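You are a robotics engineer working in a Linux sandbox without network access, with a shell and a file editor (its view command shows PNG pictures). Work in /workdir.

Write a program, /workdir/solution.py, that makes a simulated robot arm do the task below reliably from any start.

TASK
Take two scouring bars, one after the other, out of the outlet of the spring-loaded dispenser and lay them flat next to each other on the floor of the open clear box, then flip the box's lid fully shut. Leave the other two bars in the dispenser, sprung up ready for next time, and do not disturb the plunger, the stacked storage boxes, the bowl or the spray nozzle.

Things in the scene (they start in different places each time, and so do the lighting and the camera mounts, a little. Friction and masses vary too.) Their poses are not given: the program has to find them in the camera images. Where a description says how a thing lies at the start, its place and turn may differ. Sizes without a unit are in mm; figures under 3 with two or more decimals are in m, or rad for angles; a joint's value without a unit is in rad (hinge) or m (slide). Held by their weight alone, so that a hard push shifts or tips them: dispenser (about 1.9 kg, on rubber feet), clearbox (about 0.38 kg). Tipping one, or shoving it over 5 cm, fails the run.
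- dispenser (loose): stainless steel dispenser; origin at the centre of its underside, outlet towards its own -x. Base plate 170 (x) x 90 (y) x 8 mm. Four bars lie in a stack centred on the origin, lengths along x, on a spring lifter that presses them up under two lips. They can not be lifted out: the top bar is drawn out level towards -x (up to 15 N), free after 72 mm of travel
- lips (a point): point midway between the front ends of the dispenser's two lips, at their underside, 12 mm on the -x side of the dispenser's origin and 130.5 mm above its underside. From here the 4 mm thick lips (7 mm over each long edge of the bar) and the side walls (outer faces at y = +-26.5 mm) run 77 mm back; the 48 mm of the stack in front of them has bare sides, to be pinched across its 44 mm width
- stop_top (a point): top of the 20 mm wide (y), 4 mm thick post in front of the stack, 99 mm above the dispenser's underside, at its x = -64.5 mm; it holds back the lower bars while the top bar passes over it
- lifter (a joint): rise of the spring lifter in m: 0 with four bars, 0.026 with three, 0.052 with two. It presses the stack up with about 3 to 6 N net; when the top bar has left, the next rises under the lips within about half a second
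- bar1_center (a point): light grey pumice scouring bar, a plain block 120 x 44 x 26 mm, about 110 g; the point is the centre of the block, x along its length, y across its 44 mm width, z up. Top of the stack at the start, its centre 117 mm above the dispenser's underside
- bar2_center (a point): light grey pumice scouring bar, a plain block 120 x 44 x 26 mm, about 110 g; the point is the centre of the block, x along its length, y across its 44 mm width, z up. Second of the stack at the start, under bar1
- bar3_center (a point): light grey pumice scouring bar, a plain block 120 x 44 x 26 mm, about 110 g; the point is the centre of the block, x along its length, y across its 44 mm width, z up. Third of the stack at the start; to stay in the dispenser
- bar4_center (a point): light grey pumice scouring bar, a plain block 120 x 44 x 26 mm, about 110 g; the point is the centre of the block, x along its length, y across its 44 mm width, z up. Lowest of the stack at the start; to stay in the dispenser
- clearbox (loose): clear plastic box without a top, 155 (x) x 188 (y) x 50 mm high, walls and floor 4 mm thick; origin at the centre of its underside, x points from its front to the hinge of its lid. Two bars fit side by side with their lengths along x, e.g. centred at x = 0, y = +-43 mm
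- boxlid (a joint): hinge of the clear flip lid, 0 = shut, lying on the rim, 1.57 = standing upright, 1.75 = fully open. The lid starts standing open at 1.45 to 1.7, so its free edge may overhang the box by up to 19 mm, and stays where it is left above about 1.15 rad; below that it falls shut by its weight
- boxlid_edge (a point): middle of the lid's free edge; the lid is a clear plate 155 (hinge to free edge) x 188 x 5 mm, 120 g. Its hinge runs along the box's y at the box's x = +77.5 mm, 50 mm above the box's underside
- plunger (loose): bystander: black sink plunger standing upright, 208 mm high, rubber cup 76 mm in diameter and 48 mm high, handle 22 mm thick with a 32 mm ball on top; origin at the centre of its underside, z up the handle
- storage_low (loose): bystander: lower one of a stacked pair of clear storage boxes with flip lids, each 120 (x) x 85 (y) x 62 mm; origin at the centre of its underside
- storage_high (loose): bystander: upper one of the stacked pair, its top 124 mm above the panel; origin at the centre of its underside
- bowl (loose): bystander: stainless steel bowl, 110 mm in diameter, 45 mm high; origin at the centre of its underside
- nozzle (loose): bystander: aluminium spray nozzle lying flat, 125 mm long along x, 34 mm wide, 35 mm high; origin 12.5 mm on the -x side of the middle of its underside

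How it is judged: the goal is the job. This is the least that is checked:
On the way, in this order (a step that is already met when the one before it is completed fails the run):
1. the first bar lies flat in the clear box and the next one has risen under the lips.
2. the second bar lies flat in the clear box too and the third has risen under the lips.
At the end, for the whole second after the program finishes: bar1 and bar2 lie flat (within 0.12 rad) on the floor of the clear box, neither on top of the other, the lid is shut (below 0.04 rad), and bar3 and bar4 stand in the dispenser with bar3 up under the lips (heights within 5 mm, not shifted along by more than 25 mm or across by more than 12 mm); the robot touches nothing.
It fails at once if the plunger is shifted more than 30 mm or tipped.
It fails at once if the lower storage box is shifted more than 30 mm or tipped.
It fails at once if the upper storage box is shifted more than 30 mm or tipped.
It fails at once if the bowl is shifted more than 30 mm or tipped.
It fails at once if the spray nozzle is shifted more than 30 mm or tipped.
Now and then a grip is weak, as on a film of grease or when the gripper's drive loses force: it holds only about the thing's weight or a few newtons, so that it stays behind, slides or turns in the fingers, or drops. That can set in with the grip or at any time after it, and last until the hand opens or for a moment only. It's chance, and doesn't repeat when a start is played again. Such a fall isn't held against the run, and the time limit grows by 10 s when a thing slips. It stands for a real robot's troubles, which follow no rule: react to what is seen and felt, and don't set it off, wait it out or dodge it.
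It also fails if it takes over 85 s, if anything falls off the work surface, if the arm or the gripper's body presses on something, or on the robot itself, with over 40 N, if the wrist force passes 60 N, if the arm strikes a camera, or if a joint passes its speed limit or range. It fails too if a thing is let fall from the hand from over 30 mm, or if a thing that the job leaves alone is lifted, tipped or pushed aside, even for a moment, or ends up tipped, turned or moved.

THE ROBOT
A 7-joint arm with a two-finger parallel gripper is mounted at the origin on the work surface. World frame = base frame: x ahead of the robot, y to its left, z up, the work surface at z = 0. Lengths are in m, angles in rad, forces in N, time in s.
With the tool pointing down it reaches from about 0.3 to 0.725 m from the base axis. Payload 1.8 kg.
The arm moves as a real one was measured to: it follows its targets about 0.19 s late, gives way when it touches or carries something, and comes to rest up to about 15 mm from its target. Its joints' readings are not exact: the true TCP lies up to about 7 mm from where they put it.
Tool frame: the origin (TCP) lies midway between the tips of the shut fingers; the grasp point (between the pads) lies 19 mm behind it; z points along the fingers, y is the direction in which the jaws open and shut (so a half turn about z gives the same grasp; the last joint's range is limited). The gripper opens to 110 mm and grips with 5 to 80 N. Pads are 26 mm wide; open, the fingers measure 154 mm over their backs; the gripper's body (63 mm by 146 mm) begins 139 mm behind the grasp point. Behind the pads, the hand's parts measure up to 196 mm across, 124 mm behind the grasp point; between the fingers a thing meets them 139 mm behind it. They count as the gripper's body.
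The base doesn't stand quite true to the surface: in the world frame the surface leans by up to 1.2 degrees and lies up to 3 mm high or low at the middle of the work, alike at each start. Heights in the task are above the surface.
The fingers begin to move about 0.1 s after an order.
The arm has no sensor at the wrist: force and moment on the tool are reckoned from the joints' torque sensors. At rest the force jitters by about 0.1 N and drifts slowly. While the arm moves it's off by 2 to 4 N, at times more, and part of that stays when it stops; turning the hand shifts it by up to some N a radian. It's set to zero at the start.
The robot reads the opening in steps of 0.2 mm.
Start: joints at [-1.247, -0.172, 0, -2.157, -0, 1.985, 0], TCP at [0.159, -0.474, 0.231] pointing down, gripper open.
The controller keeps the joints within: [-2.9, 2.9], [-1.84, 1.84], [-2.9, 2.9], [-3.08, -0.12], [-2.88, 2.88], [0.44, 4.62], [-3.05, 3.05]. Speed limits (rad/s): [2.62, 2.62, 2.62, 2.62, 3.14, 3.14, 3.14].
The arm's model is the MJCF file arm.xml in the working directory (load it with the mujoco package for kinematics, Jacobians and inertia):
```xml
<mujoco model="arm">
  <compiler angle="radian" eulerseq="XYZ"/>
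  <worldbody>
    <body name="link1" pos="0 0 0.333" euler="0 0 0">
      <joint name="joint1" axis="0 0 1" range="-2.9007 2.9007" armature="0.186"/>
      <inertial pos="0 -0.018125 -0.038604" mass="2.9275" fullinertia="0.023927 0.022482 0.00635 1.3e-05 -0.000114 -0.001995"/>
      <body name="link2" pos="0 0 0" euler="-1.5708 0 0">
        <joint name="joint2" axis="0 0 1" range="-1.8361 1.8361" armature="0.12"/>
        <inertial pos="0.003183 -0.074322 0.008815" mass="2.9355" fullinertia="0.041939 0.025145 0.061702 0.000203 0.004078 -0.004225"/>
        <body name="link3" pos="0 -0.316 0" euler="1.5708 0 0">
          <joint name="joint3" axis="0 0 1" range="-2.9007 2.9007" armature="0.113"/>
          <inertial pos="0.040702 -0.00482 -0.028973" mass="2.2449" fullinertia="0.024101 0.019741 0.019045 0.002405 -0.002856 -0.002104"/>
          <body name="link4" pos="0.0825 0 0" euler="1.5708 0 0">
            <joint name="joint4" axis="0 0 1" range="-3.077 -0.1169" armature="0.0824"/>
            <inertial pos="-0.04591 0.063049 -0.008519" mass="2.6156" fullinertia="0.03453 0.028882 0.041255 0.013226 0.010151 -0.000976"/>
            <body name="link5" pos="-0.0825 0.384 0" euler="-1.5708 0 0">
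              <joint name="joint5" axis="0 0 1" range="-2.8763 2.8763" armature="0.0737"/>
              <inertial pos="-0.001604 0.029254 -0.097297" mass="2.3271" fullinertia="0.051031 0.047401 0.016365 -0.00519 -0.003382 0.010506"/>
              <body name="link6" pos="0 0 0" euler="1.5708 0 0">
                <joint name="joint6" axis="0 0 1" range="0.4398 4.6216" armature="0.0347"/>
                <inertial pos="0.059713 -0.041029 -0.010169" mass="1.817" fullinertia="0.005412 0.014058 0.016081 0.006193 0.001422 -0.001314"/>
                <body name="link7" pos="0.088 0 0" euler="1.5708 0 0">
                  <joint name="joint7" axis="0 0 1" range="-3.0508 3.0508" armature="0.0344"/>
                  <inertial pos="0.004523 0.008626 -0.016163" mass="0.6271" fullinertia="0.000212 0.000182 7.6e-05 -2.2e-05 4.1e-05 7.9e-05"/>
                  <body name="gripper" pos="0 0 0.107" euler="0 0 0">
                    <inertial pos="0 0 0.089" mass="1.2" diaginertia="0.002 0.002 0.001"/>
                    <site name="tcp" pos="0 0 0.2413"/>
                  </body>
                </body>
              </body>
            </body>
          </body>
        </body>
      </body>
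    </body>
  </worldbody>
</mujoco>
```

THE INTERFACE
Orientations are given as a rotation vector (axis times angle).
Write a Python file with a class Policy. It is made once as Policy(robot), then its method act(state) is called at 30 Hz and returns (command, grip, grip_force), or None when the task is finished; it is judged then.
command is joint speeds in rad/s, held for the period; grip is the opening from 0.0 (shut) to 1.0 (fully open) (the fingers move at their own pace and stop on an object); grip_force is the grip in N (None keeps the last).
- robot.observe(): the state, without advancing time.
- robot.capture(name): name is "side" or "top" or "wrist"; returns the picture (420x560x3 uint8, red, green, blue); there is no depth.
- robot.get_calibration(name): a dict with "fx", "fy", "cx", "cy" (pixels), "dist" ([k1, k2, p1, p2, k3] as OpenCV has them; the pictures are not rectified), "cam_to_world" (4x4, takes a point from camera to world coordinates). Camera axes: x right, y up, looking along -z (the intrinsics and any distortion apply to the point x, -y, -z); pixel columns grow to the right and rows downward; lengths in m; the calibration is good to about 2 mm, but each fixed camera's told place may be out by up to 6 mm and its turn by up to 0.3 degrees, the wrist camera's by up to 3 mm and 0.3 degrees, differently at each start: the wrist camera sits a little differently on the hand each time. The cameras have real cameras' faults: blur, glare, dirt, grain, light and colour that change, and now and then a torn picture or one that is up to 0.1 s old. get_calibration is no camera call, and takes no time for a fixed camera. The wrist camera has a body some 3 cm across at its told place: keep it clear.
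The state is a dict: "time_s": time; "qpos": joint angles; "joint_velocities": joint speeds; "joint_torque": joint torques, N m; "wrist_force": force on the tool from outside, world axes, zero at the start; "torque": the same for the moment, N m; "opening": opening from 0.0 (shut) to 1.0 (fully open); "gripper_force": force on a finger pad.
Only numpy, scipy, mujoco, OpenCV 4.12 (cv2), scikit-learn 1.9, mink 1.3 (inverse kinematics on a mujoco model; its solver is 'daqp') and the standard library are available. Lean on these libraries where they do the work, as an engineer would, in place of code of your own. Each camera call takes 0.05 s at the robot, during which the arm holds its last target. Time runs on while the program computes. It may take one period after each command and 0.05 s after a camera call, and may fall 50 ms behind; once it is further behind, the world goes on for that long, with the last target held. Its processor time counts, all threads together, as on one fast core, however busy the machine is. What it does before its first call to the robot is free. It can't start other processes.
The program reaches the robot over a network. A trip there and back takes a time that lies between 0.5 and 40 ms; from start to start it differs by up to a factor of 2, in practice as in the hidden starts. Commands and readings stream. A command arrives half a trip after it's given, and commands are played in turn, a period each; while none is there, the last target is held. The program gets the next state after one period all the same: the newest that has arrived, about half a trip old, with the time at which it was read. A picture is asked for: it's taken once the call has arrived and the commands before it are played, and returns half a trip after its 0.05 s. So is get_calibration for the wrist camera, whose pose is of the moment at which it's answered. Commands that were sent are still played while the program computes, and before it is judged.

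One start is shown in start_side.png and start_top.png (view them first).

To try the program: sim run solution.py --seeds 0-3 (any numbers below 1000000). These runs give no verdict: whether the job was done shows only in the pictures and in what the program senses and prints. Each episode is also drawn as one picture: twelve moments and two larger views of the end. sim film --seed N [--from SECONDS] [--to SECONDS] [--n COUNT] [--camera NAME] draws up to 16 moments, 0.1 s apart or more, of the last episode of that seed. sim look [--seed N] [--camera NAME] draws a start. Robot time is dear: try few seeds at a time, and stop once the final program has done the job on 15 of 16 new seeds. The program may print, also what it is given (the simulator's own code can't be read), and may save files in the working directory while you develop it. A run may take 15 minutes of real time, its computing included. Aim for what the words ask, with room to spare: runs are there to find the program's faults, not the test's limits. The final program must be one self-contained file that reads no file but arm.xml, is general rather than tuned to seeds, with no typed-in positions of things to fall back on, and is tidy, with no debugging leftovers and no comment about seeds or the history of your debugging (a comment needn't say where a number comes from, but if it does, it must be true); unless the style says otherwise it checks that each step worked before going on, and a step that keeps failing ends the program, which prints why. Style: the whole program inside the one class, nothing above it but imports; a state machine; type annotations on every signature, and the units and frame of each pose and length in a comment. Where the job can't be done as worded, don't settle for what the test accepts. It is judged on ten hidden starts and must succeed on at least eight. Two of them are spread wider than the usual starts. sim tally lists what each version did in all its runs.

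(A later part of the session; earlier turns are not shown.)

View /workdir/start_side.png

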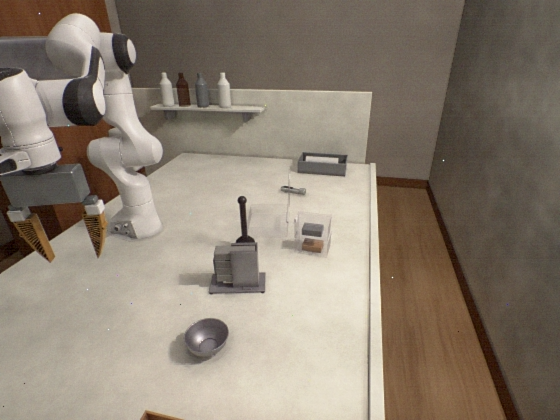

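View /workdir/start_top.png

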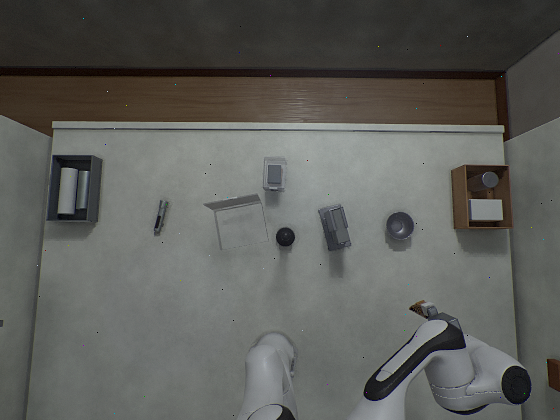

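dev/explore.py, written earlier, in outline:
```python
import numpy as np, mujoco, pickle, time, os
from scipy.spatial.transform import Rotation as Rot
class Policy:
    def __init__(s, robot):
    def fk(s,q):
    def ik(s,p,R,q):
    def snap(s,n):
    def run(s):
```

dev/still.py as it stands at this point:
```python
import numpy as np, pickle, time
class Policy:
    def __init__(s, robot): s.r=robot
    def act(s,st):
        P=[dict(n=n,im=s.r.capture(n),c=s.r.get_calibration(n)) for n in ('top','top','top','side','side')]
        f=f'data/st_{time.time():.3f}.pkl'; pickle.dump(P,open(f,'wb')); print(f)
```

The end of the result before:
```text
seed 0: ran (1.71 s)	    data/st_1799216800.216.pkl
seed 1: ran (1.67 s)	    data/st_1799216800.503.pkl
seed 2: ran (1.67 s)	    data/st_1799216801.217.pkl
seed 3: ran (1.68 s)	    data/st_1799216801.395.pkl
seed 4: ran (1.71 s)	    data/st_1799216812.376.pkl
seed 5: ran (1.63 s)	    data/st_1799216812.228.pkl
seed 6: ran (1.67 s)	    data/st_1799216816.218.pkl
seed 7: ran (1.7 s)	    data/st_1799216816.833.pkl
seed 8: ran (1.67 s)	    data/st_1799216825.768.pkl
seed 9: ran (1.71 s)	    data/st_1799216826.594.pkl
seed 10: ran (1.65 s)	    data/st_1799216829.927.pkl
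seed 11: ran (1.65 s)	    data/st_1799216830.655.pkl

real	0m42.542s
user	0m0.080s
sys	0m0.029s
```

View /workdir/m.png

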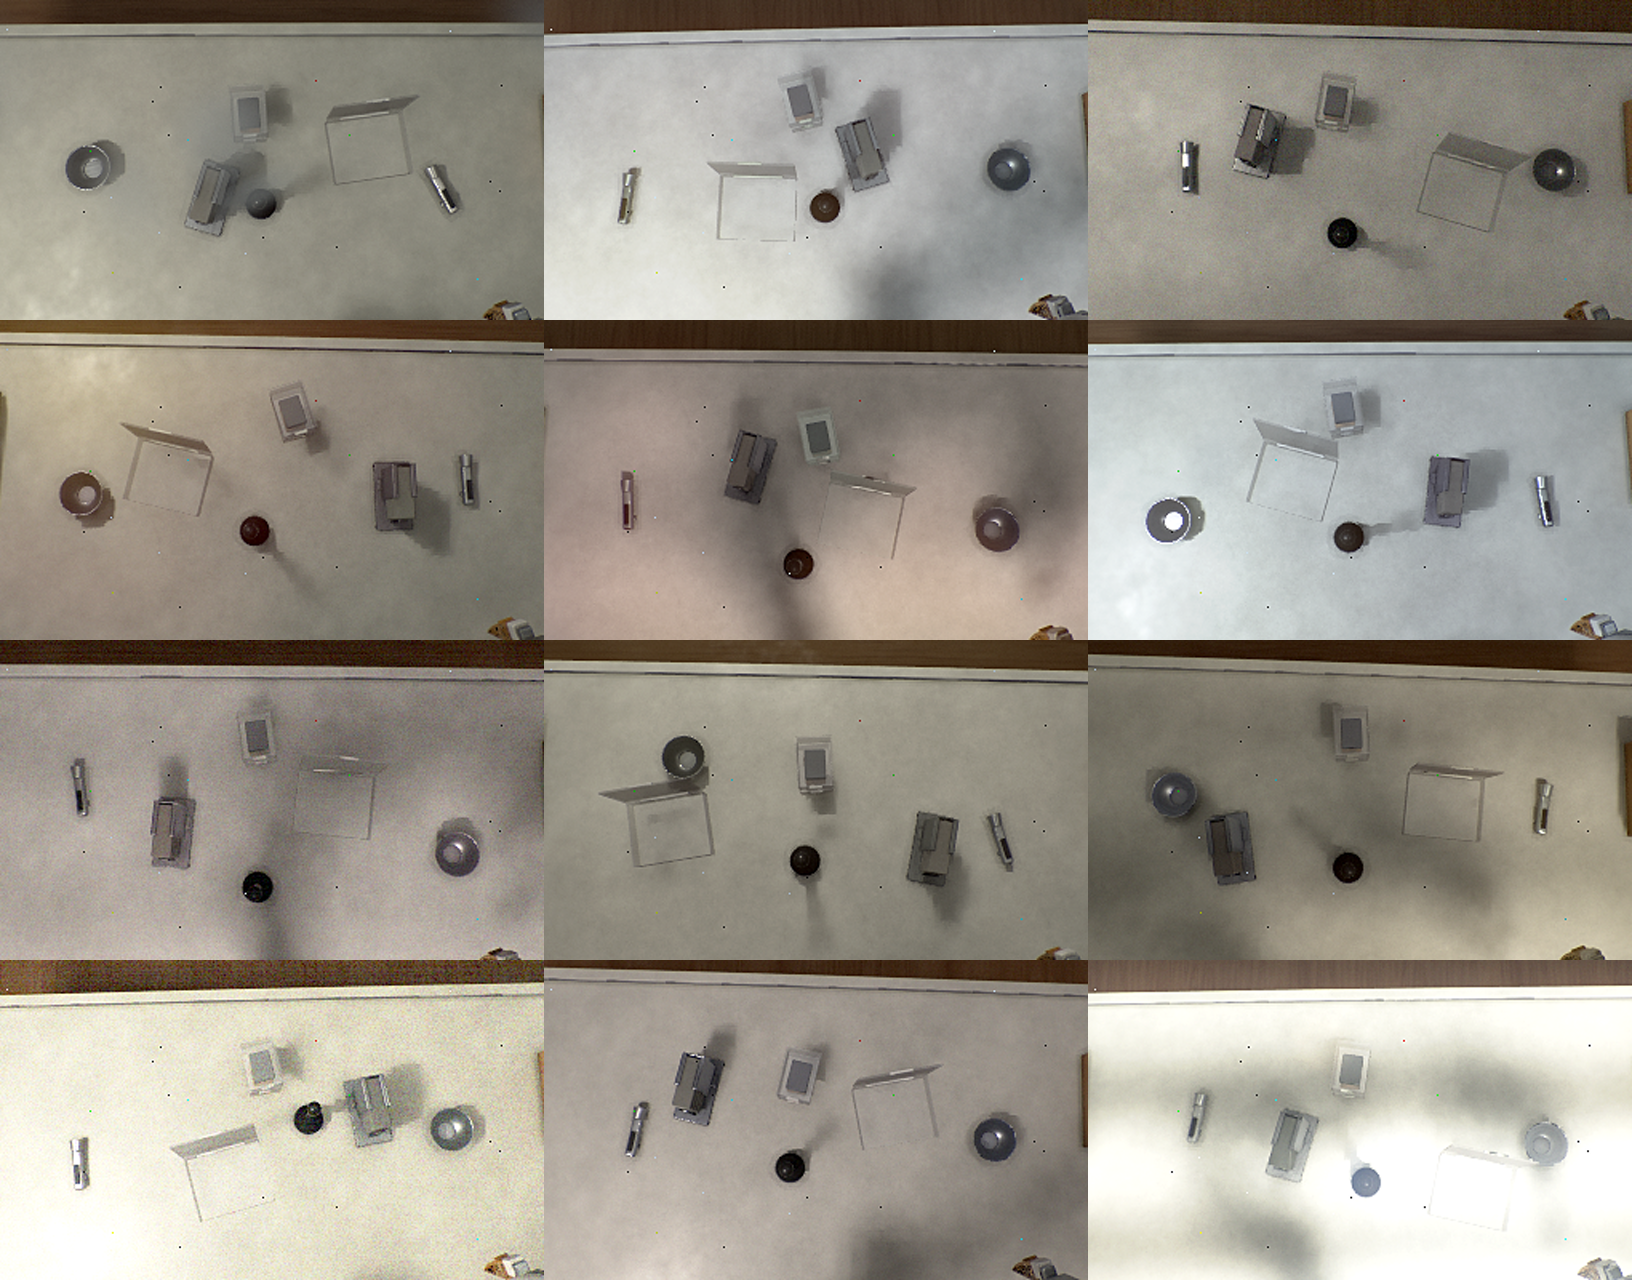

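```bash
cd /workdir; cat > dev/head.txt <<'E'
from __future__ import annotations

import itertools
from collections.abc import Callable, Generator, Sequence
from dataclasses import dataclass, field
from typing import Any

import cv2
import mujoco
import numpy as np
from scipy import ndimage
from scipy.spatial.transform import Rotation


E
cat > dev/vision.txt <<'E'
    # ------------------------------------------------------------------ vision

    @dataclass
    class View:
        """A picture with the lens distortion taken out, and its camera."""

        shade: np.ndarray  # log brightness of each pixel and colour
        usable: np.ndarray  # 1 where the scene is seen, 0 where the hand or nothing is
        projection: np.ndarray  # 3x4, world frame (m) to homogeneous pixels
        eye: np.ndarray  # place of the camera, world frame, m
        slopes: dict[float, tuple[np.ndarray, float]] = field(default_factory=dict)

    @dataclass
    class Shape:
        """The edges of a thing, cut into short strokes; the thing's own frame, m."""

        strokes: np.ndarray  # (n, 2, 3): both ends of each stroke
        solids: np.ndarray  # (k, 2, 3): low and high corner of the blocks that hide strokes
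        hinged: np.ndarray  # (n,): strokes that swing with the box's lid, given for the shut lid

    @staticmethod
    def rectangle(x: Sequence[float], y: Sequence[float], z: float) -> list[Any]:
        """The four edges of a level rectangle; m, in the frame of the arguments."""
        corners = [(x[0], y[0], z), (x[1], y[0], z), (x[1], y[1], z), (x[0], y[1], z)]
        return [(corners[i - 1], corners[i]) for i in range(4)]

    def block(self, x: Sequence[float], y: Sequence[float], z: Sequence[float]) -> list[Any]:
        """The twelve edges of a block; m, in the frame of the arguments."""
        uprights = [((a, b, z[0]), (a, b, z[1])) for a in x for b in y]
        return self.rectangle(x, y, z[0]) + self.rectangle(x, y, z[1]) + uprights

    def make_shape(self, edges: list[Any], step: float, solids: Sequence[Any] = (),
                   hinged: Sequence[Any] = ()) -> Shape:
        """Cut edges (the thing's frame, m) into strokes about `step` (m) long."""
        strokes, swings = [], []
        for index, (start, end) in enumerate(np.array([*edges, *hinged], float)):
            knots = np.linspace(start, end, max(1, round(np.linalg.norm(end - start) / step)) + 1)
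            strokes += list(zip(knots[:-1], knots[1:]))
            swings += [index >= len(edges)] * (len(knots) - 1)
        return self.Shape(np.array(strokes), np.array(solids, float).reshape(-1, 2, 3), np.array(swings))

    def make_dispenser(self, with_bar: bool) -> Shape:
        """The dispenser's edges, with or without its top bar's; dispenser frame, m."""
        edges = self.rectangle((-0.085, 0.085), (-0.045, 0.045), 0.008)
        edges += [((0.065, -0.0265, 0.1345), (0.065, 0.0265, 0.1345))]
        for s in (-1, 1):
            edges += [((-0.012, s * y, 0.1345), (0.065, s * y, 0.1345)) for y in (0.015, 0.0265)]
            edges += [((-0.012, s * 0.015, 0.1345), (-0.012, s * 0.0265, 0.1345)),
                      ((-0.012, s * 0.0265, 0.008), (0.065, s * 0.0265, 0.008))]
            edges += [((x, s * 0.0265, 0.008), (x, s * 0.0265, 0.1345)) for x in (-0.012, 0.065)]
        if with_bar:
            edges += [((-0.06, s * 0.022, 0.13), (-0.012, s * 0.022, 0.13)) for s in (-1, 1)]
            edges += [((-0.06, -0.022, 0.13), (-0.06, 0.022, 0.13))]
        solids = [((-0.012, -0.0265, 0.008), (0.065, 0.0265, 0.1345)),
                  ((-0.06, -0.022, 0.026), (0.0, 0.022, 0.13))]
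        return self.make_shape(edges, 0.012, solids)

    def make_box(self) -> Shape:
        """The clear box's edges and its lid's; box frame, m."""
        x, y = (-0.0775, 0.0775), (-0.094, 0.094)
        edges = self.block(x, y, (0.002, 0.05)) + self.rectangle((-0.0735, 0.0735), (-0.09, 0.09), 0.05)
        lid = self.rectangle(x, y, 0.05) + self.rectangle(x, y, 0.055)
        return self.make_shape(edges, 0.025, hinged=lid)

    def make_plunger(self) -> Shape:
        """The outline of the plunger's cup and ball from above; plunger frame, m."""
        edges = []
        for radius, z, count in ((0.038, 0.008, 20), (0.016, 0.192, 10)):
            turn = np.linspace(0, 2 * np.pi, count + 1)
            ring = np.column_stack([radius * np.cos(turn), radius * np.sin(turn), np.full(count + 1, z)])
            edges += list(zip(ring[:-1], ring[1:]))
        return self.make_shape(edges, 0.02)

    def make_view(self, pictures: Sequence[np.ndarray], calibration: dict[str, Any], on_hand: bool) -> View:
        """Merge pictures taken from one place; their median leaves out a torn or old one."""
        stack = np.array(pictures, np.float32)
        picture = np.sort(stack, axis=0)[len(stack) // 2]
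        smooth = cv2.medianBlur(picture, 3)
        lens = np.array([[calibration["fx"], 0, calibration["cx"]],
                         [0, calibration["fy"], calibration["cy"]], [0, 0, 1]])
        columns, rows = cv2.initUndistortRectifyMap(lens, np.array(calibration["dist"]), None, lens,
                                                    picture.shape[1::-1], cv2.CV_32FC1)
        usable = np.zeros(picture.shape[:2], np.float32)
        usable[4:-4, 4:-4] = 1
        camera = np.array(calibration["cam_to_world"])  # camera to world frame, m
        projection = lens @ np.diag([1, -1, -1]) @ np.linalg.inv(camera)[:3]
        if on_hand:
            usable[228:] = 0
        shade = np.log(cv2.remap(picture, columns, rows, cv2.INTER_LINEAR, borderMode=cv2.BORDER_REPLICATE) + 25)
        return self.View(shade, cv2.remap(usable, columns, rows, cv2.INTER_NEAREST), projection, camera[:3, 3])

    @staticmethod
    def project(view: View, points: np.ndarray) -> np.ndarray:
        """Pixels of points given in the world frame, m."""
        rays = points @ view.projection[:, :3].T + view.projection[:, 3]
        return (rays[..., :2] / np.maximum(rays[..., 2:], 1e-3)).astype(np.float32)

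    @staticmethod
    def slopes(view: View, blur: float) -> tuple[np.ndarray, float]:
        """Brightness gradient at a blur (pixels), and the size it has where there is only grain."""
        if blur not in view.slopes:
            grey = cv2.GaussianBlur(view.shade.mean(axis=2), (0, 0), blur)
            slope = np.dstack([cv2.Sobel(grey, -1, 1, 0), cv2.Sobel(grey, -1, 0, 1)]) / 8
            grain = float(np.median(np.abs(slope[::4, ::4][view.usable[::4, ::4] > 0])))
            view.slopes[blur] = slope * view.usable[..., None], 2 * grain + 0.001 / blur
        return view.slopes[blur]

    @staticmethod
    def turn_of(pose: np.ndarray) -> np.ndarray:
        """Rotation matrices (thing to world frame) of one pose or many."""
        return Rotation.from_euler("ZYX", pose[..., 3:6]).as_matrix()

    def own_strokes(self, shape: Shape, poses: np.ndarray) -> np.ndarray:
        """Strokes (the thing's frame, m) for each pose, with the lid swung to the pose's angle."""
        strokes = np.repeat(shape.strokes[None], len(poses), axis=0)
        if shape.hinged.any():
            swing = Rotation.from_euler("y", poses[:, 6:]).as_matrix()
            arms = shape.strokes[shape.hinged] - self.HINGE
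            strokes[:, shape.hinged] = arms[None] @ swing.transpose(0, 2, 1)[:, None] + self.HINGE
        return strokes

    def in_sight(self, shape: Shape, pose: np.ndarray, view: View) -> Shape:
        """The shape without the strokes that its own blocks hide from the camera."""
        eye = (view.eye - pose[:3]) @ self.turn_of(pose)  # the thing's frame, m
        middles = shape.strokes.mean(axis=1)
        seen = np.ones(len(middles), bool)
        for low, high in shape.solids:
            cuts = (np.array([low + 3e-4, high - 3e-4])[:, None] - middles) / (eye - middles + 1e-9)
            seen &= np.maximum(cuts.min(axis=0).max(axis=1), 0) > cuts.max(axis=0).min(axis=1)
        return self.Shape(shape.strokes[seen], shape.solids, shape.hinged[seen])

    def match(self, shape: Shape, poses: np.ndarray, view: View, blur: float) -> np.ndarray:
        """For each pose and stroke, how much more the brightness changes across the stroke than along it."""
        slope, grain = self.slopes(view, blur)
        strokes = self.own_strokes(shape, poses).reshape(len(poses), -1, 3)
        world = strokes @ self.turn_of(poses).transpose(0, 2, 1) + poses[:, None, :3]  # m
        ends = self.project(view, world).reshape(len(poses), -1, 2, 2)
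        run = ends[:, :, 1] - ends[:, :, 0]
        mean = sum(cv2.remap(slope, ends[:, :, 0] + share * run, None, cv2.INTER_LINEAR)
                   for share in (0.125, 0.375, 0.625, 0.875)) / 4
        length = np.hypot(run[..., 0], run[..., 1]) + 1e-6
        across = np.abs(mean[..., 0] * run[..., 1] - mean[..., 1] * run[..., 0]) / length
        along = np.abs(mean[..., 0] * run[..., 0] + mean[..., 1] * run[..., 1]) / length
        return np.log((across + grain) / (2 * along + grain)) * np.minimum(length / 4, 1)

    def fit(self, shape: Shape, guess: np.ndarray, spread: Sequence[float], views: Sequence[View],
            blurs: Sequence[float] = (2.5, 1.5, 0.8)) -> tuple[np.ndarray, float]:
        """Cross-entropy search for the pose whose edges match the views; returns it and its mean match.

        `guess` is a pose and `spread` how far off each of its entries may be (m, rad).
        """
        free = np.flatnonzero(spread)
        scale = np.array(spread, float)[free]
        pose, scatter = guess.copy(), np.eye(len(free))
        for blur in blurs:
            parts = [self.in_sight(shape, pose, view) for view in views]
            scatter = scatter + np.eye(len(free)) * 0.02
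            for _ in range(4):
                poses = np.repeat(pose[None], 160, axis=0)
                poses[1:, free] += self.random.multivariate_normal(np.zeros(len(free)), scatter, 159) * scale
                scores = np.hstack([self.match(part, poses, view, blur) for part, view in zip(parts, views)])
                scores = scores.mean(axis=1)
                stray = (((poses - guess)[:, free] / scale) ** 2).sum(axis=1)
                best = np.argsort(0.004 * stray - scores)[:16]
                steps = (poses[best] - pose)[:, free] / scale
                scatter = 0.25 * scatter + 0.75 * steps.T @ steps / len(best)
                pose = poses[best].mean(axis=0)
        return pose, float(scores[best].mean())

    def plan_view(self, view: View, height: float) -> np.ndarray:
        """Edge directions (as doubled angles, complex) on the level grid at a height (world frame, m)."""
        pixels = self.project(view, np.dstack([*self.grid, np.full_like(self.grid[0], height)]))
        grey = cv2.remap(cv2.GaussianBlur(view.shade.mean(axis=2), (0, 0), 0.7), pixels, None,
                         cv2.INTER_LINEAR, borderMode=cv2.BORDER_REPLICATE)
        usable = cv2.remap(view.usable, pixels, None, cv2.INTER_NEAREST)
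        square = (cv2.Sobel(grey, -1, 0, 1) + 1j * cv2.Sobel(grey, -1, 1, 0)) ** 2 * usable
        real, imaginary, power = (cv2.GaussianBlur(np.float32(part), (0, 0), 1.0)
                                  for part in (square.real, square.imag, np.abs(square)))
        grain = np.median(power[usable > 0]) if usable.any() else 0.0
        return (real + 1j * imaginary) / (power + 3 * grain + 3e-4)

    def search(self, shape: Shape, model: np.ndarray, yaws: np.ndarray, views: Sequence[View],
               count: int) -> list[np.ndarray]:
        """The likeliest poses, anywhere in reach, of a thing with the height, tilt and lid angle of `model`."""
        level = model * (0, 0, 1, 0, 1, 1, 1)
        strokes = self.own_strokes(shape, level[None])[0] @ self.turn_of(level).T + level[:3]  # m
        strokes = strokes[np.abs(strokes[:, 0, 2] - strokes[:, 1, 2]) < 1e-3]
        middles, runs = strokes.mean(axis=1), strokes[:, 1] - strokes[:, 0]
        heights = np.round(middles[:, 2] / 0.012).astype(int)
        rim = 50  # grid cells kept free for the thing's own extent
        rows, columns = np.array(self.grid[0].shape) - 2 * rim
        votes = np.zeros((len(yaws), rows, columns), np.float32)
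        for view in views:
            maps = {h: self.plan_view(view, middles[heights == h, 2].mean()) for h in set(heights)}
            maps = {h: (plan.real.copy(), plan.imag.copy()) for h, plan in maps.items()}
            for vote, yaw in zip(votes, yaws):
                cells = (middles[:, 0] + 1j * middles[:, 1]) * np.exp(1j * yaw) / self.CELL + rim * (1 + 1j)
                normals = 2 * (np.arctan2(runs[:, 1], runs[:, 0]) + yaw + np.pi / 2)
                total = np.zeros((rows, columns), np.float32)
                for cell, normal, h in zip(np.round(cells), normals, heights):
                    window = np.s_[int(cell.real):int(cell.real) + rows, int(cell.imag):int(cell.imag) + columns]
                    total += maps[h][0][window] * float(np.cos(normal)) + maps[h][1][window] * float(np.sin(normal))
                vote += cv2.GaussianBlur(cv2.dilate(total, np.ones((3, 3))), (0, 0), 0.8)
        best, poses = votes.max(axis=0), []
        for _ in range(count):
            row, column = np.unravel_index(best.argmax(), best.shape)
            pose = level.copy()
            pose[:2] = [axis[row + rim, column + rim] for axis in self.grid]
            pose[3] = yaws[votes[:, row, column].argmax()]
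            poses.append(pose)
            best[max(row - 7, 0):row + 8, max(column - 7, 0):column + 8] = -np.inf
        return poses
E
cat > dev/v0.py <<'E'
import cv2,numpy as np,pickle,time,glob
cv2.setNumThreads(1)
exec(open('dev/head.txt').read()+'''class Policy:
    HINGE=np.array([.0775,0,.05]); CELL=.003
    def __init__(self):
        self.random=np.random.default_rng(0)
        self.grid=np.meshgrid(np.arange(.1,.92,.003),np.arange(-.7,.7,.003),indexing='ij')
'''+open('dev/vision.txt').read())
P=Policy()
def draw(im,view,shape,pose,col,s,o=(0,0)):
    sh=P.in_sight(shape,pose,view); w=P.own_strokes(sh,pose[None])[0]@P.turn_of(pose).T+pose[:3]
    for a,b in (P.project(view,w)-o+.5)*s-.5: cv2.line(im,tuple(int(v*16) for v in a*.8+b*.2),tuple(int(v*16) for v in b*.8+a*.2),col,1,cv2.LINE_AA,4)
def img(view,s): return cv2.resize(np.clip(np.exp(view.shade)-25,0,255).astype(np.uint8)[...,::-1],None,fx=s,fy=s,interpolation=cv2.INTER_CUBIC)
D,B,U=P.make_dispenser(True),P.make_box(),P.make_plunger()
if __name__=='__main__':
  out=[];np.set_printoptions(precision=3,suppress=True)
  for i in range(12):
    d=pickle.load(open(f'data/still{i}.pkl','rb')); v=P.make_view([x['im'] for x in d[:3]],d[0]['c'],False); im=img(v,1.6)
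    for sh,yaws,sp,col in ((D,np.arange(-.9,.91,.07),[.004,.004,0,.04,0,0,0],(0,0,255)),(B,np.arange(-.9,.91,.06),[.004,.004,0,.04,0,0,.08],(0,160,0)),(U,np.zeros(1),[.004,.004,0,0,0,0,0],(255,0,0))):
        t=time.process_time(); c=P.search(sh,np.array([0,0,0,0,0,0,1.57]),yaws,[v],3); t1=time.process_time()
        r=[P.fit(sh,g,sp,[v],(1.5,.8)) for g in c]; p,s=max(r,key=lambda x:x[1])
        print(i,p,np.array([x[1] for x in r]),round(t1-t,2),round(time.process_time()-t1,2)); draw(im,v,sh,p,col,1.6)
    out.append(im[176:496,176:720])
  cv2.imwrite('m.png',np.vstack([np.hstack(out[i:i+3]) for i in (0,3,6,9)]))
E
OMP_NUM_THREADS=1 python dev/v0.py
```

View /workdir/m.png

```text
0 [ 0.465  0.128  0.    -0.311  0.     0.     1.57 ] [0.412 0.41  0.166] 0.45 0.25
0 [ 0.585 -0.259  0.     0.127  0.     0.     1.524] [0.912 0.908 0.779] 0.52 0.31
0 [0.449 0.003 0.    0.    0.    0.    1.57 ] [0.734 0.363 0.362] 0.07 0.08
1 [ 0.565 -0.119  0.     0.291  0.     0.     1.57 ] [0.554 0.292 0.359] 0.36 0.21
1 [ 0.436  0.139  0.    -0.05   0.     0.     1.613] [0.871 0.74  0.824] 0.5 0.31
1 [ 0.439 -0.028  0.     0.     0.     0.     1.57 ] [1.133 0.417 1.131] 0.06 0.08
2 [ 0.602  0.231  0.    -0.19   0.     0.     1.57 ] [0.439 0.191 0.159] 0.37 0.22
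2 [ 0.478 -0.272  0.    -0.268  0.     0.     1.712] [0.869 0.552 0.742] 0.51 0.3
2 [0.377 0.018 0.    0.    0.    0.    1.57 ] [1.425 0.473 0.338] 0.06 0.08
3 [ 0.504 -0.296  0.     0.038  0.     0.     1.57 ] [0.583 0.579 0.567] 0.36 0.21
3 [ 0.537  0.261  0.    -0.193  0.     0.     1.555] [1.012 0.784 0.997] 0.52 0.31
3 [0.405 0.044 0.    0.    0.    0.    1.57 ] [1.384 0.419 0.387] 0.06 0.08
4 [ 0.591  0.168  0.    -0.231  0.     0.     1.57 ] [0.628 0.323 0.621] 0.36 0.2
4 [ 0.459 -0.118  0.    -0.178  0.     0.     1.426] [0.543 0.515 0.471] 0.51 0.24
4 [0.352 0.039 0.    0.    0.    0.    1.57 ] [1.309 0.319 0.283] 0.04 0.06
5 [ 0.513 -0.236  0.    -0.146  0.     0.     1.57 ] [0.504 0.435 0.177] 0.41 0.22
5 [ 0.546  0.144  0.    -0.278  0.     0.     1.623] [0.829 0.451 0.826] 0.59 0.21
5 [0.406 0.007 0.    0.    0.    0.    1.57 ] [1.239 1.236 0.427] 0.05 0.05
6 [ 0.477  0.22   0.    -0.028  0.     0.     1.57 ] [0.443 0.298 0.185] 0.34 0.15
6 [ 0.775 -0.11   0.     0.013  0.     0.     1.442] [0.355 0.391 0.514] 0.44 0.21
6 [0.344 0.007 0.    0.    0.    0.    1.57 ] [1.485 0.335 1.467] 0.04 0.05
7 [ 0.443 -0.28   0.    -0.154  0.     0.     1.57 ] [0.673 0.272 0.647] 0.31 0.15
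7 [0.467 0.354 0.    0.187 0.    0.    1.569] [1.001 0.61  0.785] 0.45 0.21
7 [0.404 0.025 0.    0.    0.    0.    1.57 ] [1.614 0.394 0.353] 0.04 0.05
8 [0.427 0.279 0.    0.185 0.    0.    1.57 ] [0.544 0.202 0.54 ] 0.32 0.15
8 [ 0.542 -0.239  0.    -0.078  0.     0.     1.471] [0.886 0.739 0.882] 0.44 0.2
8 [ 0.387 -0.008  0.     0.     0.     0.     1.57 ] [1.538 0.307 0.345] 0.04 0.05
9 [ 0.583 -0.257  0.     0.161  0.     0.     1.57 ] [0.424 0.194 0.318] 0.31 0.15
9 [0.421 0.097 0.    0.239 0.    0.    1.631] [0.74  0.449 0.667] 0.44 0.21
9 [ 0.567 -0.109  0.     0.     0.     0.     1.57 ] [1.19  0.37  0.358] 0.04 0.07
10 [ 0.605  0.272  0.    -0.201  0.     0.     1.57 ] [0.599 0.329 0.142] 0.43 0.22
10 [ 0.554 -0.223  0.     0.199  0.     0.     1.517] [0.736 0.686 0.71 ] 0.48 0.21
10 [0.409 0.033 0.    0.    0.    0.    1.57 ] [1.216 0.538 1.214] 0.05 0.06
11 [ 0.491  0.173  0.    -0.28   0.     0.     1.57 ] [0.428 0.419 0.413] 0.42 0.2
11 [ 0.374 -0.274  0.    -0.214  0.     0.     1.459] [0.564 0.305 0.299] 0.51 0.26
11 [ 0.397 -0.013  0.     0.     0.     0.     1.57 ] [1.184 1.183 0.147] 0.06 0.09
```

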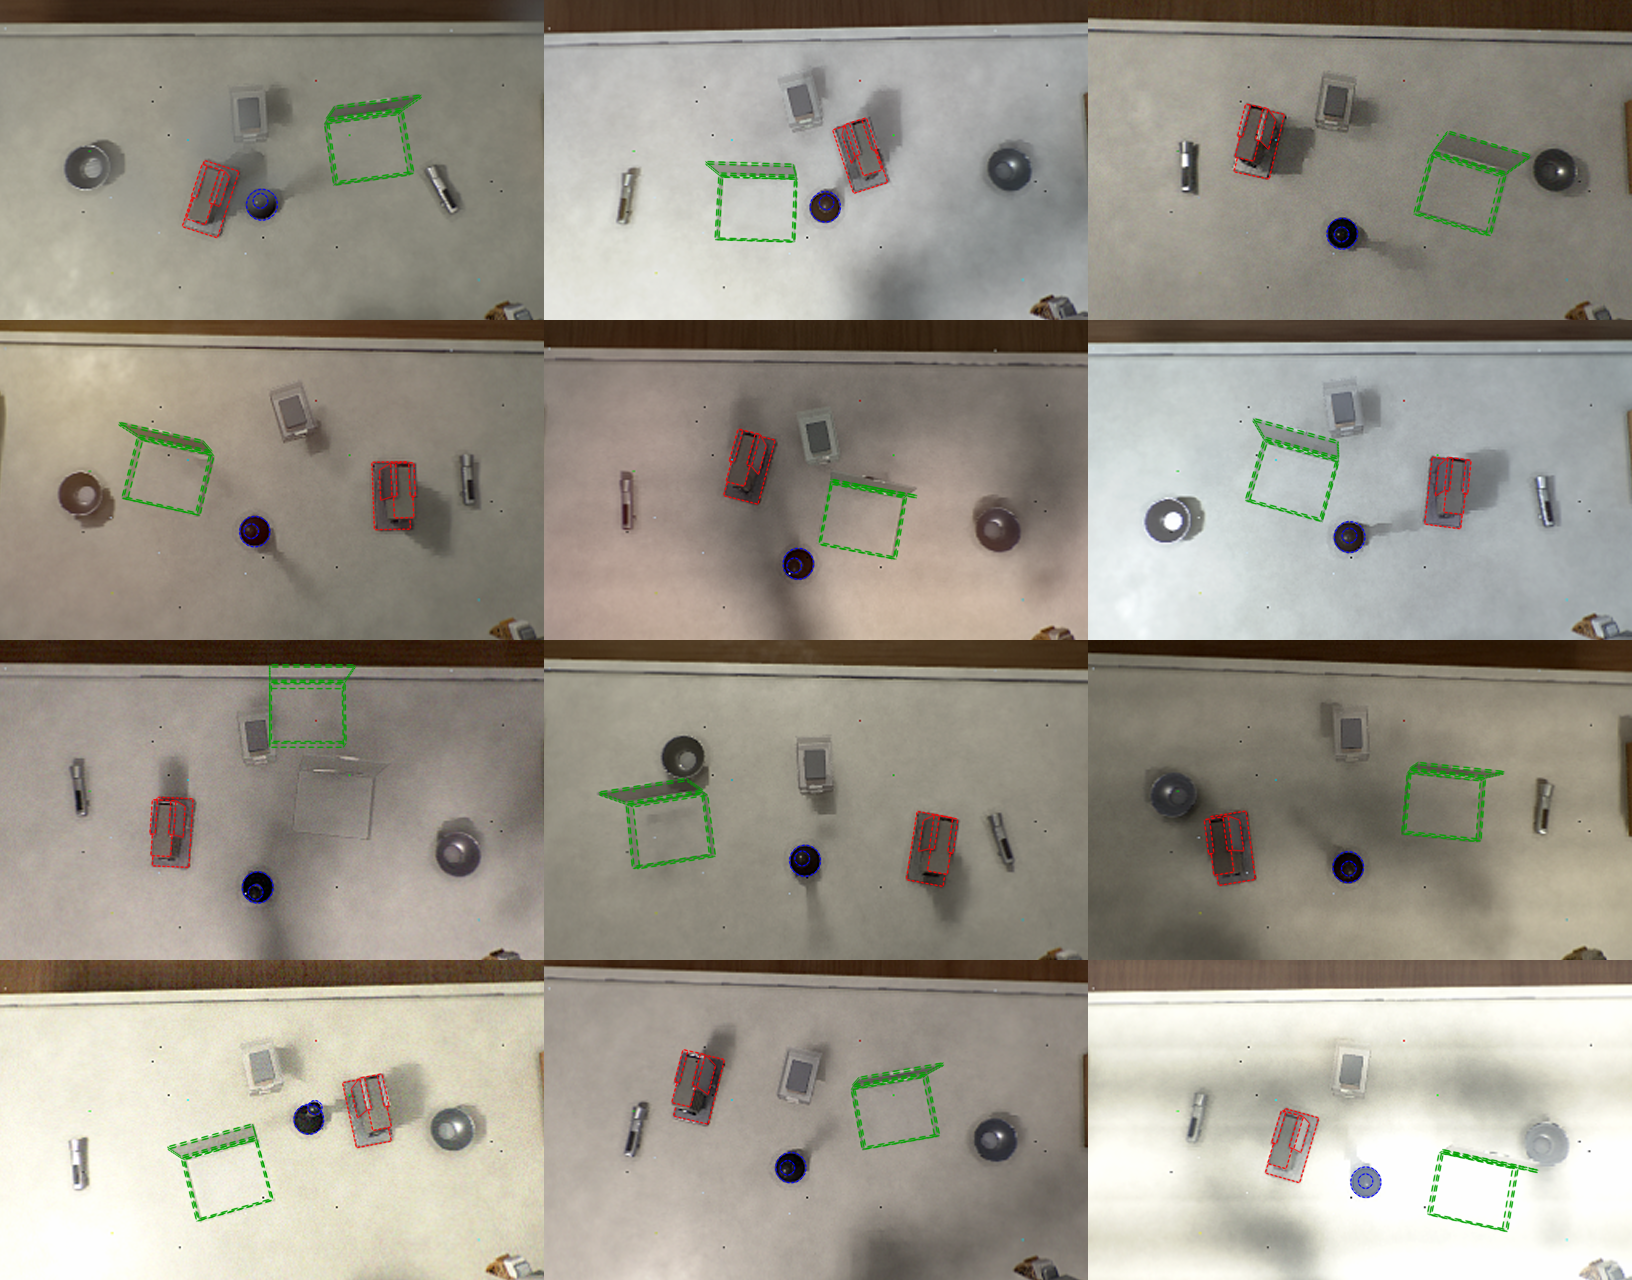

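```bash
cd /workdir; cat > dev/dyn.py <<'E'
import numpy as np,pickle,glob,sys
sys.path.insert(0,'dev'); import explore
np.set_printoptions(precision=1,suppress=True,linewidth=170)
P,L=pickle.load(open(sorted(glob.glob('data/ex*'))[0],'rb'))
class R:
    def capture(s,n):return None
    def get_calibration(s,n):return P[2]['c']
    def observe(s):return L[0]
p=explore.Policy(R()); q=L[0]['qpos'].copy(); Q=[]
for i,st in enumerate(L[:-1]):
    Q.append(q.copy()); q=q+p.act(st)[0]/30
for i in range(60,200,2): print(i,round(L[i]['time_s'],2),(Q[i]-L[i]['qpos'])*1e3,(Q[i-6]-L[i]['qpos'])*1e3,L[i]['wrist_force'])
E
python dev/dyn.py | tail -70
```

```text
60 2.26 [  7.4  -1.6  -8.7  13.9   0.  -24.7 -17.9] [  7.4  -1.6  -8.7  13.9   0.  -24.7 -17.9] [-5.9  0.1 -2.2]
62 2.33 [  7.5  -1.6  -8.7  13.9  -0.  -24.7 -17.7] [  7.5  -1.6  -8.7  13.9  -0.  -24.7 -17.7] [-6.   0.  -2.1]
64 2.39 [  7.4  -1.6  -8.7  13.9   0.  -24.6 -17.6] [  7.4  -1.6  -8.7  13.9   0.  -24.6 -17.6] [-6.  -0.  -2.5]
66 2.57 [  7.5  -1.6  -8.7  13.9   0.  -24.6 -17.5] [  7.5  -1.6  -8.7  13.9   0.  -24.6 -17.5] [-5.8 -0.1 -2.2]
68 2.63 [  9.   -1.8  -8.7  13.6  -0.  -24.4 -17.3] [  7.5  -1.6  -8.7  14.   -0.  -24.6 -17.5] [-5.8 -0.1 -2.2]
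70 2.7 [ 14.3  -2.4  -8.7  12.2   0.  -23.8 -16.4] [  7.5  -1.6  -8.7  13.9   0.  -24.6 -17.5] [-5.8 -0.1 -2.4]
72 2.77 [ 24.7  -3.8  -8.7   9.5  -0.  -22.4 -14.6] [  7.5  -1.6  -8.7  13.9  -0.  -24.6 -17.2] [-5.9 -0.1 -2.3]
74 2.83 [ 40.8  -5.8  -8.7   5.3  -0.  -20.3 -11.3] [  8.2  -1.8  -8.7  13.5  -0.  -24.4 -16.3] [-6.2 -1.  -1.7]
76 2.9 [ 60.8  -8.8  -8.8  -0.6  -0.  -17.2  -7.1] [ 10.   -2.5  -8.8  12.2  -0.  -23.7 -14.8] [-6.2 -1.3 -0.9]
78 2.97 [ 82.9 -12.5  -8.7  -8.2  -0.  -13.3  -2.4] [ 12.6  -3.7  -8.7   9.6  -0.  -22.4 -13.1] [-7.1 -1.  -0.8]
80 3.03 [104.9 -16.9  -8.7 -17.3  -0.   -8.7   3.1] [ 15.3  -5.8  -8.7   5.3  -0.  -20.2 -10.5] [-6.3 -1.4 -0.8]
82 3.1 [125.2 -22.1  -8.7 -27.7  -0.   -3.4   9.3] [ 17.9  -8.8  -8.7  -0.6  -0.  -17.2  -7. ] [-7.3 -2.1 -0.4]
84 3.17 [142.5 -27.7  -8.7 -38.4   0.    2.5  16.2] [ 20.  -12.5  -8.7  -7.4   0.  -13.3  -2.4] [-6.8 -1.7 -0.7]
86 3.23 [155.9 -33.6  -8.8 -48.2   0.    8.6  23.4] [ 21.6 -16.9  -8.8 -14.3   0.   -8.7   3. ] [-7.  -2.6 -1. ]
88 3.3 [165.  -39.7  -9.1 -56.7  -0.   14.9  30.3] [ 22.9 -22.   -9.1 -20.8  -0.   -3.4   8.8] [-8.1 -2.4 -1.6]
90 3.37 [169.2 -45.3  -9.9 -63.4  -0.   21.1  33.9] [ 23.7 -27.2  -9.9 -26.7  -0.    2.4  11.8] [-7.3 -3.8 -0.6]
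92 3.43 [168.6 -49.8 -11.  -68.2  -0.   27.1  34.3] [ 24.2 -31.9 -11.  -31.7  -0.    8.6  12.4] [-8.1 -2.5 -1.1]
94 3.5 [162.9 -52.8 -12.5 -71.   -0.   32.6  32.6] [ 24.1 -35.5 -12.5 -35.9  -0.   14.7  11.6] [-6.8 -2.1 -0.4]
96 3.57 [152.4 -54.  -14.  -71.4   0.   35.6  29.5] [ 23.5 -38.  -14.  -38.8   0.   19.    9.9] [-7.8 -2.8 -0. ]
98 3.63 [137.7 -53.6 -15.2 -69.5  -0.   36.2  25.6] [ 22.4 -39.3 -15.2 -40.4  -0.   21.4   8.1] [-6.8 -2.7 -0.7]
100 3.7 [119.5 -51.7 -16.  -65.7  -0.   35.2  21.4] [ 20.8 -39.4 -16.  -40.8  -0.   22.5   6.5] [-6.9 -2.3 -0.6]
102 3.77 [ 99.  -48.6 -16.2 -60.4  -0.   33.4  17.3] [ 19.  -38.7 -16.2 -40.2  -0.   23.2   5.2] [-7.4 -3.6 -0. ]
104 3.83 [ 77.7 -44.7 -16.3 -54.1  -0.   31.2  13.6] [ 17.2 -37.2 -16.3 -38.8  -0.   23.4   4.4] [-8.2 -2.6  0.1]
106 3.9 [ 57.1 -40.3 -16.2 -47.3   0.   28.6  10.4] [ 15.7 -35.2 -16.2 -36.8   0.   23.3   4.2] [-8.1 -2.4 -0.7]
108 3.97 [ 38.9 -35.9 -16.3 -40.6  -0.   26.2   8.1] [ 14.5 -32.9 -16.3 -34.4  -0.   23.1   4.4] [-8.1 -2.4 -1.3]
110 4.03 [ 25.  -31.9 -16.2 -34.8  -0.   24.    7. ] [ 13.6 -30.5 -16.2 -31.9  -0.   22.6   5.2] [-8.5 -2.2 -0.4]
112 4.1 [ 16.8 -28.8 -16.2 -30.5  -0.   22.4   6.8] [ 13.2 -28.3 -16.2 -29.6  -0.   21.9   6.3] [-8.4 -3.2 -0.7]
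114 4.17 [ 13.7 -26.5 -16.3 -27.6   0.   21.3   6.8] [ 13.2 -26.4 -16.3 -27.5   0.   21.3   6.8] [-8.5 -2.6 -0.5]
116 4.23 [ 13.4 -25.1 -16.  -25.9   0.   20.6   6.8] [ 13.4 -25.1 -16.  -25.9   0.   20.6   6.8] [-7.9 -3.6 -0.4]
118 4.3 [ 13.4 -24.3 -15.1 -25.1   0.   20.2   6.8] [ 13.4 -24.3 -15.1 -25.1   0.   20.2   6.8] [-7.7 -3.6 -1.1]
120 4.37 [ 13.4 -23.9 -14.1 -24.7   0.   19.9   6.8] [ 13.4 -23.9 -14.1 -24.7   0.   19.9   6.8] [-8.9 -4.  -1.8]
122 4.43 [ 13.4 -23.9 -13.4 -24.5  -0.   19.6   6.8] [ 13.4 -23.9 -13.4 -24.5  -0.   19.6   6.8] [-8.7 -3.4 -1.5]
124 4.5 [ 13.4 -23.9 -13.  -24.5   0.   19.5   6.8] [ 13.4 -23.9 -13.  -24.5   0.   19.5   6.8] [-8.4 -3.9 -0.9]
126 4.57 [ 13.4 -23.9 -13.  -24.4   0.   19.4   6.8] [ 13.4 -23.9 -13.  -24.4   0.   19.4   6.8] [-8.4 -3.9 -0.8]
128 4.63 [ 13.4 -23.9 -13.  -24.3  -0.   19.3   6.9] [ 13.4 -23.9 -13.  -24.3  -0.   19.3   6.9] [-8.6 -3.7 -0.8]
130 4.7 [ 13.4 -23.9 -13.  -24.3   0.   19.3   6.8] [ 13.4 -23.9 -13.  -24.3   0.   19.3   6.8] [-8.7 -3.7 -0.8]
132 4.88 [ 13.8 -24.  -13.  -24.4  -0.   19.3   7.2] [ 13.4 -23.9 -13.  -24.3  -0.   19.3   6.8] [-8.8 -3.9 -0.9]
134 4.95 [ 16.1 -24.8 -13.  -25.1  -0.   19.2   9.6] [ 13.4 -23.9 -13.  -24.3  -0.   19.3   6.9] [-8.7 -3.8 -0.9]
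136 5.02 [ 22.  -26.6 -13.  -26.7  -0.   19.   15.4] [ 13.4 -23.9 -13.  -24.3  -0.   19.3   6.9] [-8.9 -3.9 -0.9]
138 5.08 [ 32.1 -29.8 -13.  -29.6  -0.   18.7  25.6] [ 13.7 -24.  -13.  -24.3  -0.   19.3   7.2] [-8.8 -4.  -0.7]
140 5.15 [ 46.4 -34.3 -13.  -33.6  -0.   18.3  40.8] [ 15.2 -24.5 -13.  -24.7  -0.   19.2   9.6] [-9.5 -4.7 -0.6]
142 5.22 [ 63.2 -39.9 -13.  -38.5  -0.   17.6  59.5] [ 17.6 -25.6 -13.  -25.5  -0.   19.   13.9] [-9.1 -5.1  0.6]
144 5.28 [ 80.6 -46.2 -13.  -43.9   0.   16.9  78. ] [ 20.3 -27.2 -13.  -26.8   0.   18.7  17.6] [-8.8 -5.1 -0.9]
146 5.35 [ 97.1 -52.6 -13.  -49.4  -0.   16.   95.2] [ 22.7 -29.2 -13.  -28.3  -0.   18.3  20.8] [-9.1 -4.9  0.6]
148 5.42 [111.4 -58.8 -13.  -54.8   0.   15.  110.1] [ 24.4 -31.5 -13.  -30.1   0.   17.7  23.2] [-9.8 -5.6 -0.6]
150 5.48 [122.6 -64.3 -13.  -59.5   0.   13.9 122.1] [ 25.4 -33.8 -13.  -31.9   0.   16.9  24.9] [-8.3 -5.1 -1.4]
152 5.55 [130.2 -68.9 -13.  -63.4   0.   12.8 130.7] [ 25.7 -36.  -13.  -33.7   0.   16.   26.1] [-8.5 -3.3  0.5]
154 5.62 [134.2 -72.1 -13.  -66.   -0.   11.7 135.7] [ 25.4 -37.9 -13.  -35.1  -0.   15.   26.9] [-9.2 -5.  -0.4]
156 5.68 [134.4 -73.9 -13.  -67.5  -0.   10.5 136.9] [ 24.7 -39.4 -13.  -36.3  -0.   13.9  27.3] [-9.1 -5.5 -1.2]
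158 5.75 [130.8 -74.2 -13.  -67.4  -0.    9.5 134.4] [ 23.7 -40.5 -13.  -37.   -0.   12.8  27.3] [-8.  -3.4 -0.4]
160 5.82 [123.9 -72.7 -13.  -66.   -0.    8.6 128.3] [ 22.7 -40.9 -13.  -37.2  -0.   11.7  27. ] [-8.6 -3.7 -0.2]
162 5.88 [113.9 -69.8 -13.1 -63.1  -0.    7.7 118.9] [ 21.5 -40.7 -13.1 -36.9  -0.   10.6  26.6] [-8.1 -4.4 -0. ]
164 5.95 [101.2 -65.4 -13.1 -58.9  -0.    7.  106.8] [ 20.3 -39.9 -13.1 -35.9  -0.    9.5  25.9] [-7.9 -3.1 -0.6]
166 6.02 [ 86.7 -59.8 -13.1 -53.7  -0.    6.5  92.5] [ 19.1 -38.5 -13.1 -34.5  -0.    8.6  25. ] [-9.2 -2.8 -0.4]
168 6.08 [ 70.9 -53.3 -13.2 -47.7  -0.    6.1  76.9] [ 17.9 -36.6 -13.2 -32.6  -0.    7.7  23.9] [-8.9 -2.3 -1.7]
170 6.15 [ 55.1 -46.4 -13.1 -41.3  -0.    5.9  61. ] [ 16.8 -34.3 -13.1 -30.4  -0.    7.1  22.7] [-7.7 -2.1  0.1]
172 6.22 [ 40.3 -39.5 -13.1 -35.   -0.    5.8  46. ] [ 15.8 -31.8 -13.1 -28.   -0.    6.5  21.4] [-8.  -4.1 -0.7]
174 6.28 [ 27.9 -33.3 -13.1 -29.2  -0.    5.7  33.1] [ 14.9 -29.2 -13.1 -25.5  -0.    6.1  20.1] [-8.7 -2.7 -0.9]
176 6.35 [ 19.4 -28.3 -13.1 -24.7   0.    5.7  24. ] [ 14.3 -26.7 -13.1 -23.2   0.    5.9  18.8] [-8.1 -2.8 -0.1]
178 6.42 [ 15.2 -24.9 -13.1 -21.4  -0.    5.7  18.9] [ 14.  -24.5 -13.1 -21.1  -0.    5.8  17.7] [-9.1 -3.8 -0.2]
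180 6.48 [ 14.1 -22.9 -13.1 -19.5  -0.    5.7  17. ] [ 14.1 -22.9 -13.1 -19.4  -0.    5.7  17. ] [-8.7 -3.5  0.1]
182 6.55 [ 14.1 -21.9 -12.9 -18.4   0.    5.7  16.7] [ 14.1 -21.9 -12.9 -18.4   0.    5.7  16.7] [-8.8 -4.  -0.1]
184 6.62 [ 14.1 -21.8 -12.6 -18.    0.    5.7  16.6] [ 14.1 -21.8 -12.6 -18.    0.    5.7  16.6] [-8.7 -3.5 -0. ]
186 6.68 [ 14.1 -21.7 -12.3 -17.7  -0.    5.7  16.6] [ 14.1 -21.7 -12.3 -17.7  -0.    5.7  16.6] [-8.5 -3.3 -0.2]
188 6.75 [ 14.1 -21.7 -12.2 -17.6   0.    5.7  16.6] [ 14.1 -21.7 -12.2 -17.6   0.    5.7  16.6] [-8.5 -3.  -0.1]
190 6.82 [ 14.1 -21.8 -12.1 -17.5  -0.    5.7  16.6] [ 14.1 -21.8 -12.1 -17.5  -0.    5.7  16.6] [-8.8 -3.  -0.5]
192 6.88 [ 14.2 -21.7 -12.2 -17.5   0.    5.7  16.5] [ 14.2 -21.7 -12.2 -17.5   0.    5.7  16.5] [-8.9 -3.  -0.5]
194 6.95 [ 14.1 -21.8 -12.1 -17.5  -0.    5.7  16.5] [ 14.1 -21.8 -12.1 -17.5  -0.    5.7  16.5] [-8.9 -2.9 -0.3]
196 7.12 [ 14.2 -21.7 -12.1 -17.5  -0.    5.7  16.6] [ 14.2 -21.8 -12.1 -17.5  -0.    5.7  16.5] [-9.  -3.1 -0.4]
198 7.19 [ 15.4 -21.4 -12.1 -17.2   0.    5.8  17.7] [ 14.2 -21.8 -12.1 -17.5   0.    5.7  16.5] [-8.8 -3.  -0.3]
```

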